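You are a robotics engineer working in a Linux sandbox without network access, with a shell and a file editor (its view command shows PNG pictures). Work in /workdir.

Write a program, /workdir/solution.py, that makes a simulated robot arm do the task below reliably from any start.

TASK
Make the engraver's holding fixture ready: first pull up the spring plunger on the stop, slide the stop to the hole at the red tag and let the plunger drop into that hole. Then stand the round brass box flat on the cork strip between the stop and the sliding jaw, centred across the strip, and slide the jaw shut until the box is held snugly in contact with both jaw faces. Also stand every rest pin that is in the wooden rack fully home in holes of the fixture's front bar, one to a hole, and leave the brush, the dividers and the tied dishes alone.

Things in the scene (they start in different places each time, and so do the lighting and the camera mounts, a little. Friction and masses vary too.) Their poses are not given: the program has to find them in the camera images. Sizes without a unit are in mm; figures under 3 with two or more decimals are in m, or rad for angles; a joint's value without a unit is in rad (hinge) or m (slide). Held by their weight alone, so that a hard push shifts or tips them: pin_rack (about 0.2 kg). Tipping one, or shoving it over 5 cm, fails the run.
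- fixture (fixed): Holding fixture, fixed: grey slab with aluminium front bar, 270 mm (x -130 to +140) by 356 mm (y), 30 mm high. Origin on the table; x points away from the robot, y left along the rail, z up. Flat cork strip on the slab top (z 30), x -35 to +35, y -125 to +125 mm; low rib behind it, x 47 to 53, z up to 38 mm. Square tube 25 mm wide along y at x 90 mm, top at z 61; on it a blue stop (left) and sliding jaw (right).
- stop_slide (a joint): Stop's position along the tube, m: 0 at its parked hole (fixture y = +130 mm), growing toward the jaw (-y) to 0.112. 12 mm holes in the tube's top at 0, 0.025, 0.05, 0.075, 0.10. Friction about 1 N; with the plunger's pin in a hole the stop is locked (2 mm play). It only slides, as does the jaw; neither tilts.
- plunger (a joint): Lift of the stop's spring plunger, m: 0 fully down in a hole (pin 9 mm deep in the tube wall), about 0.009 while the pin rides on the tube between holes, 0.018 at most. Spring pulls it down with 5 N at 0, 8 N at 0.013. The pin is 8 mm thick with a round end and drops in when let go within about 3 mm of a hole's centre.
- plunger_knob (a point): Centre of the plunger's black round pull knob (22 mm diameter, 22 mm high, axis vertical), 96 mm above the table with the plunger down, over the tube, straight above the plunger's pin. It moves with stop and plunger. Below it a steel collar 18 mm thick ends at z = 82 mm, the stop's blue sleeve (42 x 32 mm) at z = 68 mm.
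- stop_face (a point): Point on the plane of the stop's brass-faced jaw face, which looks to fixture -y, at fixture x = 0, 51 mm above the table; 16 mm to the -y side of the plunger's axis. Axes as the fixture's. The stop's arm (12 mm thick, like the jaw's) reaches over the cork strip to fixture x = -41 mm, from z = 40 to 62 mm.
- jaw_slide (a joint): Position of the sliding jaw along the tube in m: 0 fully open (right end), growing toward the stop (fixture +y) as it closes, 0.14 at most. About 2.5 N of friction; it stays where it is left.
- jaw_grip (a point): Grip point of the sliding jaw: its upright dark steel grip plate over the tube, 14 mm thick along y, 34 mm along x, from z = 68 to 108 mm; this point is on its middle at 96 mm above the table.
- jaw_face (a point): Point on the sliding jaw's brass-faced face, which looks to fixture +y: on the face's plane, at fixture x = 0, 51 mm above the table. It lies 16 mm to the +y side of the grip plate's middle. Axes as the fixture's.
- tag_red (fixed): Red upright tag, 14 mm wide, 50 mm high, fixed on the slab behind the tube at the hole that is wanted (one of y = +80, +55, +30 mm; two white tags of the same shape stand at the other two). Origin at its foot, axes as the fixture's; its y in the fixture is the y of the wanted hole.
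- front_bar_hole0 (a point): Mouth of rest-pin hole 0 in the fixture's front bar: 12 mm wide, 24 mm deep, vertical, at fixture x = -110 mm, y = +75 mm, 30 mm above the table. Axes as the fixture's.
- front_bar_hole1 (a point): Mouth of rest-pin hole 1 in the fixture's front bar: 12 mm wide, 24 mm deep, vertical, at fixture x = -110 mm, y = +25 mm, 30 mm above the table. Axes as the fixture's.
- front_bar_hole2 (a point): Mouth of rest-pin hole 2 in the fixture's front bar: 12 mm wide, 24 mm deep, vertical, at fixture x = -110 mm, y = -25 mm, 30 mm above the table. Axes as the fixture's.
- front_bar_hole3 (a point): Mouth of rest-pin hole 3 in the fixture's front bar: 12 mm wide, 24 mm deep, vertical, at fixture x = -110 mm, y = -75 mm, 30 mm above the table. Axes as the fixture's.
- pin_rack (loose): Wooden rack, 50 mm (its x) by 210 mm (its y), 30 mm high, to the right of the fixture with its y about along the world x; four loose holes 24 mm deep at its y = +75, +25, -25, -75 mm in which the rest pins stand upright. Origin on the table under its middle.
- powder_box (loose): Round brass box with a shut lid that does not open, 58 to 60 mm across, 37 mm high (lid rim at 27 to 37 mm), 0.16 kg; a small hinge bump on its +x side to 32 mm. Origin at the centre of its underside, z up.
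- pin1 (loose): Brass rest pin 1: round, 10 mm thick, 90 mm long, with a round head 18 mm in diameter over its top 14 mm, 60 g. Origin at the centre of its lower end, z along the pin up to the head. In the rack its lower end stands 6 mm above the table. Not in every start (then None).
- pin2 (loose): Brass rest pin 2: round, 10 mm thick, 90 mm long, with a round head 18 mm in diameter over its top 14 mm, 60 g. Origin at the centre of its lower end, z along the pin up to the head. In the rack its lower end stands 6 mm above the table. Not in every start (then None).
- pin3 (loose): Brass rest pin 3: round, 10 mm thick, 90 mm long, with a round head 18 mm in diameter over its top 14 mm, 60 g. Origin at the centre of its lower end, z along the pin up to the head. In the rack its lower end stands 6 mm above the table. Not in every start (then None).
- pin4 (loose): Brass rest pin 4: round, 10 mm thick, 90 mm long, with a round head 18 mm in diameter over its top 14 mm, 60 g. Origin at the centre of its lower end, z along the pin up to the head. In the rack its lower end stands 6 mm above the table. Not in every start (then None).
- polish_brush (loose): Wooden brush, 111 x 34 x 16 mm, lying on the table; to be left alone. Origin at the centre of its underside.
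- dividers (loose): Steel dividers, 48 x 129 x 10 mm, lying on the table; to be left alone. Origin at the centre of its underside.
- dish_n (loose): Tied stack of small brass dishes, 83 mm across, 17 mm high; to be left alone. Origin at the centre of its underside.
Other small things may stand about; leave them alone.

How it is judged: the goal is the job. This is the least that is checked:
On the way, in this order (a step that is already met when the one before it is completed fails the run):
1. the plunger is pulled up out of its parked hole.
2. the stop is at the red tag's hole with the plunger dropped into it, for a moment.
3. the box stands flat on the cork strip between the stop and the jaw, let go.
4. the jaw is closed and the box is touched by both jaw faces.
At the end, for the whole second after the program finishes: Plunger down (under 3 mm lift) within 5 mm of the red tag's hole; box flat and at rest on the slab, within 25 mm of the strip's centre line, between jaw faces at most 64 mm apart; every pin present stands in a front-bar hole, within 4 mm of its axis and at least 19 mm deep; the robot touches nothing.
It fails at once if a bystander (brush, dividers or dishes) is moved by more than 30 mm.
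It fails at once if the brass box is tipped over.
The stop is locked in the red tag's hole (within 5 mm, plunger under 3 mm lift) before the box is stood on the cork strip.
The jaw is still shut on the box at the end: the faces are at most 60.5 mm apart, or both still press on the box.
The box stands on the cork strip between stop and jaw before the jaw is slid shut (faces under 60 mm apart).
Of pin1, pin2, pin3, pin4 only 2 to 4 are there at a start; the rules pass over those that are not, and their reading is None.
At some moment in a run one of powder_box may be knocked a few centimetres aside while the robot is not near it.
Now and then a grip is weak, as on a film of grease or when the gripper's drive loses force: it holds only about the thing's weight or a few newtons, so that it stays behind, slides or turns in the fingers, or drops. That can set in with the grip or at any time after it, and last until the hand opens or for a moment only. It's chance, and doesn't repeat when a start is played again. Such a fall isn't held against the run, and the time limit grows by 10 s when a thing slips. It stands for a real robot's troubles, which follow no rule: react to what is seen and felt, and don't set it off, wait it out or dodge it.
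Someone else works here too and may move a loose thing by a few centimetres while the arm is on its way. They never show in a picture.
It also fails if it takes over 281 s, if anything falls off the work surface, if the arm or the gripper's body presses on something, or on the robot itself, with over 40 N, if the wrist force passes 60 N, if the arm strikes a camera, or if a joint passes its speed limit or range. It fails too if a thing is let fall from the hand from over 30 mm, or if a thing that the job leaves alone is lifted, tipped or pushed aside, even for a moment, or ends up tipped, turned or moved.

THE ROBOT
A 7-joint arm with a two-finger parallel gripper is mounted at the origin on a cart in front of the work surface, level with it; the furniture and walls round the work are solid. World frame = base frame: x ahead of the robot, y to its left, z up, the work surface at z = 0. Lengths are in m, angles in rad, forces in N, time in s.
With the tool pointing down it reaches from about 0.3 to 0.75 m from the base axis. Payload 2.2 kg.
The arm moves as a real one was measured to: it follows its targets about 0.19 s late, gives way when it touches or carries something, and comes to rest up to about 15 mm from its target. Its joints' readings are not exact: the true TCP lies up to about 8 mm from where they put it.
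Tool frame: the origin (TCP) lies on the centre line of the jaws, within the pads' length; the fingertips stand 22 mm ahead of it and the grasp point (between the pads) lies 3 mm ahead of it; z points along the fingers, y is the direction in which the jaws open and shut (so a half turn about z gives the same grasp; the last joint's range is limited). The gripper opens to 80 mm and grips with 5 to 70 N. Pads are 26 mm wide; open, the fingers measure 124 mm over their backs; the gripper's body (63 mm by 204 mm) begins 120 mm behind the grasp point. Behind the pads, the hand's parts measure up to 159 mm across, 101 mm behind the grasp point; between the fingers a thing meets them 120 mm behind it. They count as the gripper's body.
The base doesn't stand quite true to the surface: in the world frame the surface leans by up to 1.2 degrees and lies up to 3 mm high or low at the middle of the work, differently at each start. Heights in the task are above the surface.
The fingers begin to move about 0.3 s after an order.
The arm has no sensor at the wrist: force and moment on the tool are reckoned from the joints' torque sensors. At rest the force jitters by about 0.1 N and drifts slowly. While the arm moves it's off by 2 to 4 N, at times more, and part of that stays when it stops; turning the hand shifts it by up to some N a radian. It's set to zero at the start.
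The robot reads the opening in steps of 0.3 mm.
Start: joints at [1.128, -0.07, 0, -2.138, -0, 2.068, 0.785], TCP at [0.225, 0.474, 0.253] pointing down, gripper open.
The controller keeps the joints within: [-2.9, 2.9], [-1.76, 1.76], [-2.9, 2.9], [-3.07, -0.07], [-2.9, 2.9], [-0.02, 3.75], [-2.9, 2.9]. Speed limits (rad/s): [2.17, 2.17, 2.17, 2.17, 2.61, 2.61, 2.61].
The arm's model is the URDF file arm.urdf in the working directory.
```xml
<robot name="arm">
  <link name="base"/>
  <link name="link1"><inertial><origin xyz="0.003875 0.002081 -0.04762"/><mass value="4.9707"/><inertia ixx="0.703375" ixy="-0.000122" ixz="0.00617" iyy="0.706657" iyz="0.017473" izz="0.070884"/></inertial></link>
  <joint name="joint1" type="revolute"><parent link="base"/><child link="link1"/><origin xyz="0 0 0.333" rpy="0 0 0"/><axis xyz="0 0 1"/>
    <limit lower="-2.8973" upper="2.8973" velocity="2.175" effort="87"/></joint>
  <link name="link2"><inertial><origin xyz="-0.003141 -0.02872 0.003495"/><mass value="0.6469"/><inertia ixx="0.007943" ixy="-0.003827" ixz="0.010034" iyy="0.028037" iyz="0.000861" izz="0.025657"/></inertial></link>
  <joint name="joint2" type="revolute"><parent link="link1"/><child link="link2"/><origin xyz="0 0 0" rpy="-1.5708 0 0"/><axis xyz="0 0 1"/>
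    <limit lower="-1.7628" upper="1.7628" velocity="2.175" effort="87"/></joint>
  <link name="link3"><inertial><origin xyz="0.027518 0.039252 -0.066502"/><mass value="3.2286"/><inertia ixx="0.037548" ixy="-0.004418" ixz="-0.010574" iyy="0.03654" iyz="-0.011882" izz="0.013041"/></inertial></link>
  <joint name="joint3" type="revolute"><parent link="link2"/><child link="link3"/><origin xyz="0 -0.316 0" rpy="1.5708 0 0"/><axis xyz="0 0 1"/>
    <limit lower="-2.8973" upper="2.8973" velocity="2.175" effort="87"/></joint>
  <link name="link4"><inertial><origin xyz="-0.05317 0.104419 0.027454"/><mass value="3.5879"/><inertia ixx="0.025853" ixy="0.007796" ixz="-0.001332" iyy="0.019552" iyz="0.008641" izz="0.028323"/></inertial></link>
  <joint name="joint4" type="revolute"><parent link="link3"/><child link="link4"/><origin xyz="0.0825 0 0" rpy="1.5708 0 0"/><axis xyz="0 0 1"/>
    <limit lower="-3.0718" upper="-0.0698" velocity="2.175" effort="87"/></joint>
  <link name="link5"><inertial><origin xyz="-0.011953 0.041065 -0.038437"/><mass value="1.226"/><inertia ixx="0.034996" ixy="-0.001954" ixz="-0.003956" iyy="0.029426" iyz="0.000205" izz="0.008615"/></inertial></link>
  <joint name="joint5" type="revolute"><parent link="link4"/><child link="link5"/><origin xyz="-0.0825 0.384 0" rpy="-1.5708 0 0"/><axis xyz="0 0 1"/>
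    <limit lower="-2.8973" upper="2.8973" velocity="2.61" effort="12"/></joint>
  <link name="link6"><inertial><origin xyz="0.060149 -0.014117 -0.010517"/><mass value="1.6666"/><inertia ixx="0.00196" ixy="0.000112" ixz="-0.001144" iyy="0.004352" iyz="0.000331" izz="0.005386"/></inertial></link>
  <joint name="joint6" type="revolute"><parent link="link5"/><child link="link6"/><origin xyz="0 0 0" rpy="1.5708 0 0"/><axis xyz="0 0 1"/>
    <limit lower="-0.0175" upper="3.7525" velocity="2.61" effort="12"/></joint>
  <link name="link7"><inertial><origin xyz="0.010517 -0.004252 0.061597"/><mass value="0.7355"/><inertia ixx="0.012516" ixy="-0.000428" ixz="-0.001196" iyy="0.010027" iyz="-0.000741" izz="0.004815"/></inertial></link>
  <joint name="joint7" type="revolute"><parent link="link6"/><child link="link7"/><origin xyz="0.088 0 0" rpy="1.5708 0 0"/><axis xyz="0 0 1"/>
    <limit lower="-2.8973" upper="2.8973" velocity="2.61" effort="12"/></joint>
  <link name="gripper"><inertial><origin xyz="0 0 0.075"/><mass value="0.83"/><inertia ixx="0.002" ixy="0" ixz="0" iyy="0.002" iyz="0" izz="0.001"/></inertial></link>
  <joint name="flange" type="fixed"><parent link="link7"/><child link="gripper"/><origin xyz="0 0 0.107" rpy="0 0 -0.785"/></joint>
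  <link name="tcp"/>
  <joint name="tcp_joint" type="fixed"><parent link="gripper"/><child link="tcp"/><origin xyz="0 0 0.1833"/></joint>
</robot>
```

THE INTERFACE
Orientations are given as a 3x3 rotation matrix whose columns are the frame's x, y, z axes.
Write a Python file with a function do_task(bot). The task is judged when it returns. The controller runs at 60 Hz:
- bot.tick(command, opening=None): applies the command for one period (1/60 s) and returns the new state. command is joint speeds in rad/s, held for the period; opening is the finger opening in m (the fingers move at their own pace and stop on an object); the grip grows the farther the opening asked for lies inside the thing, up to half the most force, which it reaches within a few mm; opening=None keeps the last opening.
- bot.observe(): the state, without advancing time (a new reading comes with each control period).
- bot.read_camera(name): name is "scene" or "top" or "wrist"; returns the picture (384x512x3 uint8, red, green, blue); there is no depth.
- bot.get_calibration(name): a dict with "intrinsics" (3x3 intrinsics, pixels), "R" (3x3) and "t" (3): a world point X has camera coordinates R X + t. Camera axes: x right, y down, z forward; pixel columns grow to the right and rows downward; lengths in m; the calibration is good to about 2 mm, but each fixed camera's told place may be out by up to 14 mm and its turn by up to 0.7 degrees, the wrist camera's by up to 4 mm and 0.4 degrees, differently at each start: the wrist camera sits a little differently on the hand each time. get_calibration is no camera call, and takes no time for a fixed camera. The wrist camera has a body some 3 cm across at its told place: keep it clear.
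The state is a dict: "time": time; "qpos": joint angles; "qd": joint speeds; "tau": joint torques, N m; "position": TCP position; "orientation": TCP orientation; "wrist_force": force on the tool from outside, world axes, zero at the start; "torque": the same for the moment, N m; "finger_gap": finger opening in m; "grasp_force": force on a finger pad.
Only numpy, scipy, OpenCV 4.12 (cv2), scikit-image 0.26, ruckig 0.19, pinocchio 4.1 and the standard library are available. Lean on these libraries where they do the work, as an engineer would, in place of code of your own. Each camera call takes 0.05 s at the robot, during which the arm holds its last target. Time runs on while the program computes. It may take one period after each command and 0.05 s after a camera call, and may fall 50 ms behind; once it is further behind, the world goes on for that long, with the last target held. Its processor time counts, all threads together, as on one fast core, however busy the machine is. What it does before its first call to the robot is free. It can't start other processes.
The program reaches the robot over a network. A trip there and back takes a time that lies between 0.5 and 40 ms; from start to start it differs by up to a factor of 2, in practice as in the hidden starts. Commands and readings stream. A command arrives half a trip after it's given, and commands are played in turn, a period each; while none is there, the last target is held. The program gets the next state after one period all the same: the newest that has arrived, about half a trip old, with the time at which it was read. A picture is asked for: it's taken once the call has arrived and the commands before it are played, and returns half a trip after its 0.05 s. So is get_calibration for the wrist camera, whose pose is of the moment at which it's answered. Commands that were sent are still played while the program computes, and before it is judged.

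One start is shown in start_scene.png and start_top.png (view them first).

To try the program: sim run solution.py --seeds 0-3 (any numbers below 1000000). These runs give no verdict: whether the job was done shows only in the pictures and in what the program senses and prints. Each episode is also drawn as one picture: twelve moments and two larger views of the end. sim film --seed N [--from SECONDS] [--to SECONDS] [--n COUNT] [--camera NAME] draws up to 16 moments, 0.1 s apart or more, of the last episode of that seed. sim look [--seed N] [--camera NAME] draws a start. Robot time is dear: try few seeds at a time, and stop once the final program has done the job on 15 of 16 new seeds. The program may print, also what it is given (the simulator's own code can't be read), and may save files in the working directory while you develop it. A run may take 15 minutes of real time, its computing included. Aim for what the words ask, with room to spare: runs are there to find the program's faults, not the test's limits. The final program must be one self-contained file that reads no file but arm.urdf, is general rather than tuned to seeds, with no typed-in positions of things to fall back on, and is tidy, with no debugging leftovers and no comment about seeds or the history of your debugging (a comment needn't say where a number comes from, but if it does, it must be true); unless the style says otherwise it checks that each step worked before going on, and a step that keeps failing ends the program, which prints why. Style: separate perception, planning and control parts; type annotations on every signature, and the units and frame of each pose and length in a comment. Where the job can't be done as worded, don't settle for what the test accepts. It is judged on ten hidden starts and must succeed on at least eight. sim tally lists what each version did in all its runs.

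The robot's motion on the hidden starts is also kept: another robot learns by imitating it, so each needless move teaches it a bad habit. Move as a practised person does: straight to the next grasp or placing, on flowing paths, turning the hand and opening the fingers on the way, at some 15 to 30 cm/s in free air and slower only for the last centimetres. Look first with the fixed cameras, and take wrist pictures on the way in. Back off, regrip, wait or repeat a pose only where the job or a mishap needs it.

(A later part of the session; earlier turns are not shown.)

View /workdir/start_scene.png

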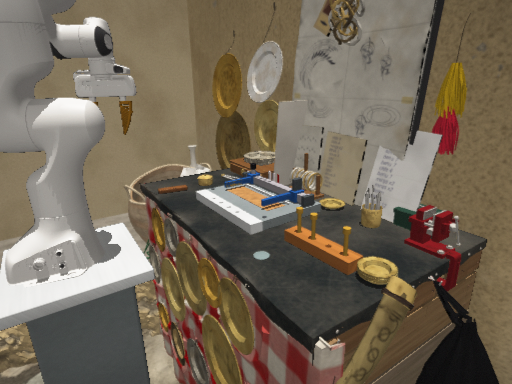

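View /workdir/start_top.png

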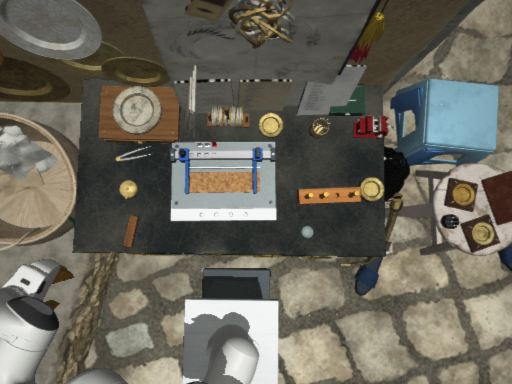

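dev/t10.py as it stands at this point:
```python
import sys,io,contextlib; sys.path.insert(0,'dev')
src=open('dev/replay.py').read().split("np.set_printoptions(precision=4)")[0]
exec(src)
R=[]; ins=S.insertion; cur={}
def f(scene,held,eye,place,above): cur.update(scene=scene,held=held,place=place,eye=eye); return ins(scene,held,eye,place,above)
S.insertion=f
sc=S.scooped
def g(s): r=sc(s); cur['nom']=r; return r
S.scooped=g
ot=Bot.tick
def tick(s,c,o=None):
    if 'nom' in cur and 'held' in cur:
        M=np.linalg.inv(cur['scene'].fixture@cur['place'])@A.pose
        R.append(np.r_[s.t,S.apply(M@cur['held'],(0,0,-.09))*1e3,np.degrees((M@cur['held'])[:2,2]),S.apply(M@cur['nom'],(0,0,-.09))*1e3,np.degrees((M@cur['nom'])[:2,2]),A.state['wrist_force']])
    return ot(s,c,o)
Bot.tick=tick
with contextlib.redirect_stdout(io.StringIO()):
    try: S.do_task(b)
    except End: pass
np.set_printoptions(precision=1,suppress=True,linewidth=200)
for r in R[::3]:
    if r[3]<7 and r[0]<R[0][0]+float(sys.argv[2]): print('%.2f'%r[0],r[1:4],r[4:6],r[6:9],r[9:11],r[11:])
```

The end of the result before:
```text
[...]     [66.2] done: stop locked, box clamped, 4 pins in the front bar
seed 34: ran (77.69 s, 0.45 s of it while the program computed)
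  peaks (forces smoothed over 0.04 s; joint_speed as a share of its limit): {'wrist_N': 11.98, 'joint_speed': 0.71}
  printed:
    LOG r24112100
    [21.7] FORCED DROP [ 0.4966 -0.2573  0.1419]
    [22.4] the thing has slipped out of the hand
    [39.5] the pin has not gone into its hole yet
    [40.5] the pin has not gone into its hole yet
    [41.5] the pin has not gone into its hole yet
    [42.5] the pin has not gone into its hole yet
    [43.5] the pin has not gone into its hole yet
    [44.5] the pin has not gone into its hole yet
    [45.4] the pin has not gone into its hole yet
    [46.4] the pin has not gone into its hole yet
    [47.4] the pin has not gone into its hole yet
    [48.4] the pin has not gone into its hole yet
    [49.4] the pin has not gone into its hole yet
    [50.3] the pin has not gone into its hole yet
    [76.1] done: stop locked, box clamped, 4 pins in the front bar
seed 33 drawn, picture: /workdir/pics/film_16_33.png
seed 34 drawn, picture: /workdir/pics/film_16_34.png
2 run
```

```bash
cd /workdir && cat > dev/t10.py <<'E'
import sys,io,contextlib; sys.path.insert(0,'dev')
src=open('dev/replay.py').read().split("np.set_printoptions(precision=4)")[0]
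exec(src)
R=[]; ins=S.insertion; cur={}
def f(scene,held,eye,place,above):
    p=place.copy(); p[0,3]=-.11; p[1,3]=min(S.HOLE_YS,key=lambda y:abs(y-p[1,3]))
    cur.update(scene=scene,held=held,place=p,eye=eye); return ins(scene,held,eye,place,above)
S.insertion=f
ot=Bot.tick
def tick(s,c,o=None):
    if 'held' in cur and A.state['grasp_force']>20:
        M=np.linalg.inv(cur['scene'].fixture@cur['place'])@A.pose
        G=np.linalg.inv(cur['scene'].fixture@cur['place'])@S.hand_pose(A.path.goal)
        R.append(np.r_[s.t,S.apply(M@cur['held'],(0,0,-.09))*1e3,S.apply(G@cur['held'],(0,0,-.09))*1e3,A.state['wrist_force']])
    return ot(s,c,o)
Bot.tick=tick
with contextlib.redirect_stdout(io.StringIO()):
    try: S.do_task(b)
    except End: pass
np.set_printoptions(precision=1,suppress=True,linewidth=200)
R=np.array(R); R=R[np.hypot(R[:,1],R[:,2])<8]
# crossing of z=+1,-1 downward, and lowest points
for i in range(3,len(R)-3):
    for z in (1.5,0,-1.5,-12):
        if R[i,3]>z>=R[i+1,3]: print('\n%.2f goal %s'%(R[i,0],R[i,4:6]) if z==1.5 else '','z%g'%z,R[i,1:3],end='')
    if R[i,3]==R[max(0,i-12):i+12,3].min() and R[i,3]<R[i-1,3]: print('  LOW',R[i,1:4],end='')
print()
E
for l in r24112096 r24112100 r23364631 r22764506; do python dev/t10.py $l; done; python dev/replay.py r24112096 44 66 | awk '/^#/{split($2,a,"=");t=a[2]} t>44' | grep -v "hue_of\|fit_rack\|pins_shown"
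```

View /workdir/v0.png

```text

39.29 goal [-0.6 -0.1] z1.5 [-1.1  0.3]  LOW [-1.9  0.1  1. ]
40.31 goal [ 0.  -0.2] z1.5 [-0. -0.] z0 [ 0.  -0.2] z-1.5 [ 0.1 -0.3] z-12 [ 0.6 -0.6]  LOW [ -0.7   0.4 -22.7]
47.60 goal [-0.6 -0.2] z1.5 [2.7 0.5] z0 [1.1 0.4] z-1.5 [-0.3  0.3] z-12 [-0.8  0. ]  LOW [  1.1   0.6 -25.8]
55.02 goal [-0.6 -0.2] z1.5 [ 1.2 -0.7] z0 [-0.8 -0.9] z-1.5 [-2.  -1.2]  LOW [ 3.  -0.5 -2.4]
56.20 goal [-0. -0.] z1.5 [-0.7 -0.8] z0 [-1.1 -0.8] z-1.5 [-1.  -0.7] z-12 [0.6 0.4]  LOW [  0.3   1.1 -26. ]
63.39 goal [-0.6 -0.2] z1.5 [ 1.3 -0.8] z0 [-0.2 -0.9] z-1.5 [-1.7 -1.1] z-1.5 [-1.1 -1. ]  LOW [ 0.4 -0.8 -3.8]
64.54 goal [-0. -0.] z1.5 [-1.2 -0.5] z0 [-1.4 -0.4] z-1.5 [-1.4 -0.3] z-12 [0.2 0.7]  LOW [  0.7   1.  -25.7]

39.29 goal [-0.6 -0.1] z1.5 [3.  0.3] z0 [1.  0.2] z-1.5 [-0.1  0.1]  LOW [-1.3 -0.  -2.1] z0 [-0.9  0.2] z-1.5 [-0.8  0.2]  LOW [-1.3 -0.1 -2.6]
41.34 goal [ 1.3 -0. ] z1.5 [1.2 0.1] z0 [ 0.7 -0.2] z-1.5 [ 0.7 -0.3]  LOW [ 0.2 -0.4 -2.4]
42.29 goal [-1.3 -0. ] z1.5 [-0.8 -0.2] z0 [-1.2 -0.1] z-1.5 [-1.4 -0.2]  LOW [-2.6  0.4 -2.7]
43.33 goal [ 0.7 -1.1] z1.5 [ 0.5 -1.3] z0 [ 0.1 -1.6] z-1.5 [ 0.1 -1.7]  LOW [-0.5 -1.5 -2.4]
44.31 goal [0.7 1.1] z1.5 [0.9 0.5] z0 [0.4 0.2] z-1.5 [0.4 0.1]  LOW [-0.4  0.5 -2.4]
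45.27 goal [-0.6 -1.1] z1.5 [-0.5 -0.7] z0 [-0.7 -1. ] z-1.5 [-0.9 -1.3]  LOW [-1.4 -1.5 -2.4]
46.29 goal [-0.6  1.1] z1.5 [-0.7  0.1] z0 [-1.  -0.1] z-1.5 [-0.9 -0.2]  LOW [-1.9  0.5 -2.5]
47.24 goal [ 2.6 -0. ] z1.5 [2.6 0.1] z0 [ 2.1 -0.2] z-1.5 [ 2.1 -0.3]  LOW [ 1.9 -0.3 -2.3] z0 [ 1.8 -1. ] z-1.5 [ 1.6 -1.3]  LOW [ 0.9 -1.4 -2.3]
49.21 goal [2.  1.1] z1.5 [2.1 0. ] z0 [ 1.7 -0.1] z-1.5 [ 1.7 -0.2]  LOW [ 1.1  0.2 -2.3]
50.16 goal [-1.9 -1.1] z1.5 [-1.4 -1.4] z0 [-1.6 -1.7] z-1.5 [-1.8 -1.9]  LOW [-2.5 -1.6 -2.4]
51.17 goal [-1.9  1.1] z1.5 [-2.1  0.7] z0 [-2.4  0.4] z-1.5 [-2.4  0.3] z-12 [-1.9  0.3]  LOW [ -2.7   0.7 -26.1]
58.55 goal [-0.6 -0.1] z1.5 [0.6 0.1] z0 [0.2 0.1] z-1.5 [-0.1  0. ] z-12 [-0.6 -0. ]  LOW [ -0.4   0.1 -27.9]
66.22 goal [-0.6 -0.1] z1.5 [ 0.3 -0.1] z0 [-0.  -0.3] z-1.5 [-0.3 -0.6] z-12 [-0.6 -0.4]  LOW [ -0.2  -0.1 -27.7]
74.21 goal [-0.6 -0.1] z1.5 [0.2 0.5] z0 [-0.1  0.5] z-1.5 [-0.2  0.4] z-12 [-0.5 -0.1]  LOW [ -0.4   0.1 -28. ]

27.88 goal [-0.6 -0.1] z1.5 [ 0.4 -0.1] z0 [ 0.1 -0.2] z-1.5 [-0.4 -0.3] z-12 [-0.8 -0.2]  LOW [ -0.2  -0.1 -23.6]
35.71 goal [-0.6 -0.2] z1.5 [0.5 0.1] z0 [ 0.1 -0. ] z-1.5 [-0.4 -0.2] z-12 [-0.6 -0.5]  LOW [  0.   -0.2 -24.2]
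43.48 goal [-0.6 -0.2] z1.5 [0.4 0.2] z0 [-0.   0.1] z-1.5 [-0.4 -0.1] z-12 [-0.7 -0.2]  LOW [  0.2  -0.3 -23.5]
50.95 goal [-0.6 -0.2] z1.5 [-0.2  1.2]  LOW [-0.7  1.2  0.6]

27.68 goal [-0.6 -0.2] z1.5 [ 0.8 -0.6] z0 [ 0.2 -0.7] z-1.5 [-0.3 -0.9] z-12 [-0.9 -0.7]  LOW [ -0.3  -0.2 -28. ]
35.10 goal [-0.6 -0.2] z1.5 [0.6 0.1] z0 [ 0.1 -0.2] z-1.5 [-0.4 -0.4] z-12 [-0.7 -0.3]  LOW [ -0.1   0.1 -25.3]
42.41 goal [-0.6 -0.2] z1.5 [ 0.4 -0.2] z0 [ 0.1 -0.4] z-1.5 [-0.3 -0.8] z-12 [-0.7 -0.7]  LOW [  0.2  -0.5 -24.7]
49.72 goal [-0.6 -0.2] z1.5 [0.5 0.4] z0 [0.2 0.4] z-1.5 [0.  0.3] z-12 [-0.5 -0.2]  LOW [  0.2  -0.1 -24.7]
#21 t=46.48 speed 0.125
      fit_fixture [546.0, -17.9, 0.7, -1.1, 0.98, -6.23] 154/199 9ms
      fit_held_pin [-0.7, -1.2, -2.7, -176.87, 0.0, 11.95] 15/31 6ms
#22 t=46.92 speed 0.059
      fit_fixture [547.2, -21.0, 1.0, -1.1, 1.19, -6.26] 174/203 9ms
      fit_held_pin None 16/27 6ms
#23 t=47.22 speed 0.010
      fit_fixture [547.0, -21.2, 1.1, -1.08, 1.12, -6.26] 168/202 10ms
      fit_held_pin [-0.4, -0.2, -3.2, -178.92, 0.0, 0.59] 18/26 6ms
#24 t=50.57 speed 0.256
      fit_fixture [542.0, -26.1, -3.3, -1.66, 0.93, -6.26] 111/125 8ms
      find_head [504.9, -377.6, 102.6, -1.65, 0.95, -4.88] 9ms
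#25 t=51.02 speed 0.105
      fit_fixture [540.1, -25.3, -6.0, -1.79, 1.08, -6.35] 87/92 7ms
      find_head [503.4, -376.0, 101.5, -1.77, 1.1, -4.99] 10ms
#26 t=54.20 speed 0.131
      fit_fixture [545.4, -19.7, 0.1, -1.07, 1.08, -6.25] 153/198 13ms
      fit_held_pin [-0.5, -1.1, -2.8, -176.95, 0.0, 11.61] 16/30 6ms
#27 t=54.65 speed 0.030
      fit_fixture [546.4, -21.6, 0.3, -1.12, 1.2, -6.26] 166/207 11ms
      fit_held_pin [-0.5, -0.3, -2.6, -178.7, 0.0, 1.85] 19/27 6ms
the pin has not gone into its hole yet
#28 t=58.93 speed 0.255
      fit_fixture [541.0, -26.4, -4.6, -1.53, 0.99, -6.36] 79/88 8ms
      find_head [500.4, -428.1, 103.6, -1.52, 1.01, -5.01] 11ms
#29 t=59.39 speed 0.104
      fit_fixture [539.9, -25.8, -5.7, -1.54, 0.98, -6.56] 55/57 8ms
      find_head [497.2, -426.6, 102.1, -1.53, 1.0, -5.07] 10ms
#30 t=62.58 speed 0.128
      fit_fixture [544.3, -20.0, -0.9, -1.25, 1.11, -6.2] 136/184 10ms
      fit_held_pin [-0.1, -1.2, -1.5, -177.08, 0.0, 10.58] 16/31 7ms
#31 t=63.02 speed 0.026
      fit_fixture [545.4, -21.7, -0.6, -1.22, 1.29, -6.22] 150/190 10ms
      fit_held_pin [0.7, -0.2, -2.7, -178.46, 0.0, 0.29] 24/27 6ms
the pin has not gone into its hole yet
#32 t=66.28 speed 0.005
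      fit_fixture [545.3, -21.1, 0.1, -1.19, 1.16, -6.24] 147/198 9ms
      find_head None 10ms
      fit_fixture [545.3, -21.0, 0.2, -1.19, 1.1, -6.24] 148/199 10ms
      fit_fixture [545.3, -21.0, 0.2, -1.18, 1.07, -6.23] 148/199 9ms
      find_slider 0.0824340391084694 22/22 5ms
      find_slider -0.007622065836599177 22/22 5ms
      find_box ([624.3, 25.2, 27.8, -1.18, 1.07, -6.23], 0.06) 14ms
      find_box ([552.3, 19.0, 29.3, -1.18, 1.07, -6.23], 0.89) 14ms
done: stop locked, box clamped, 4 pins in the front bar
```

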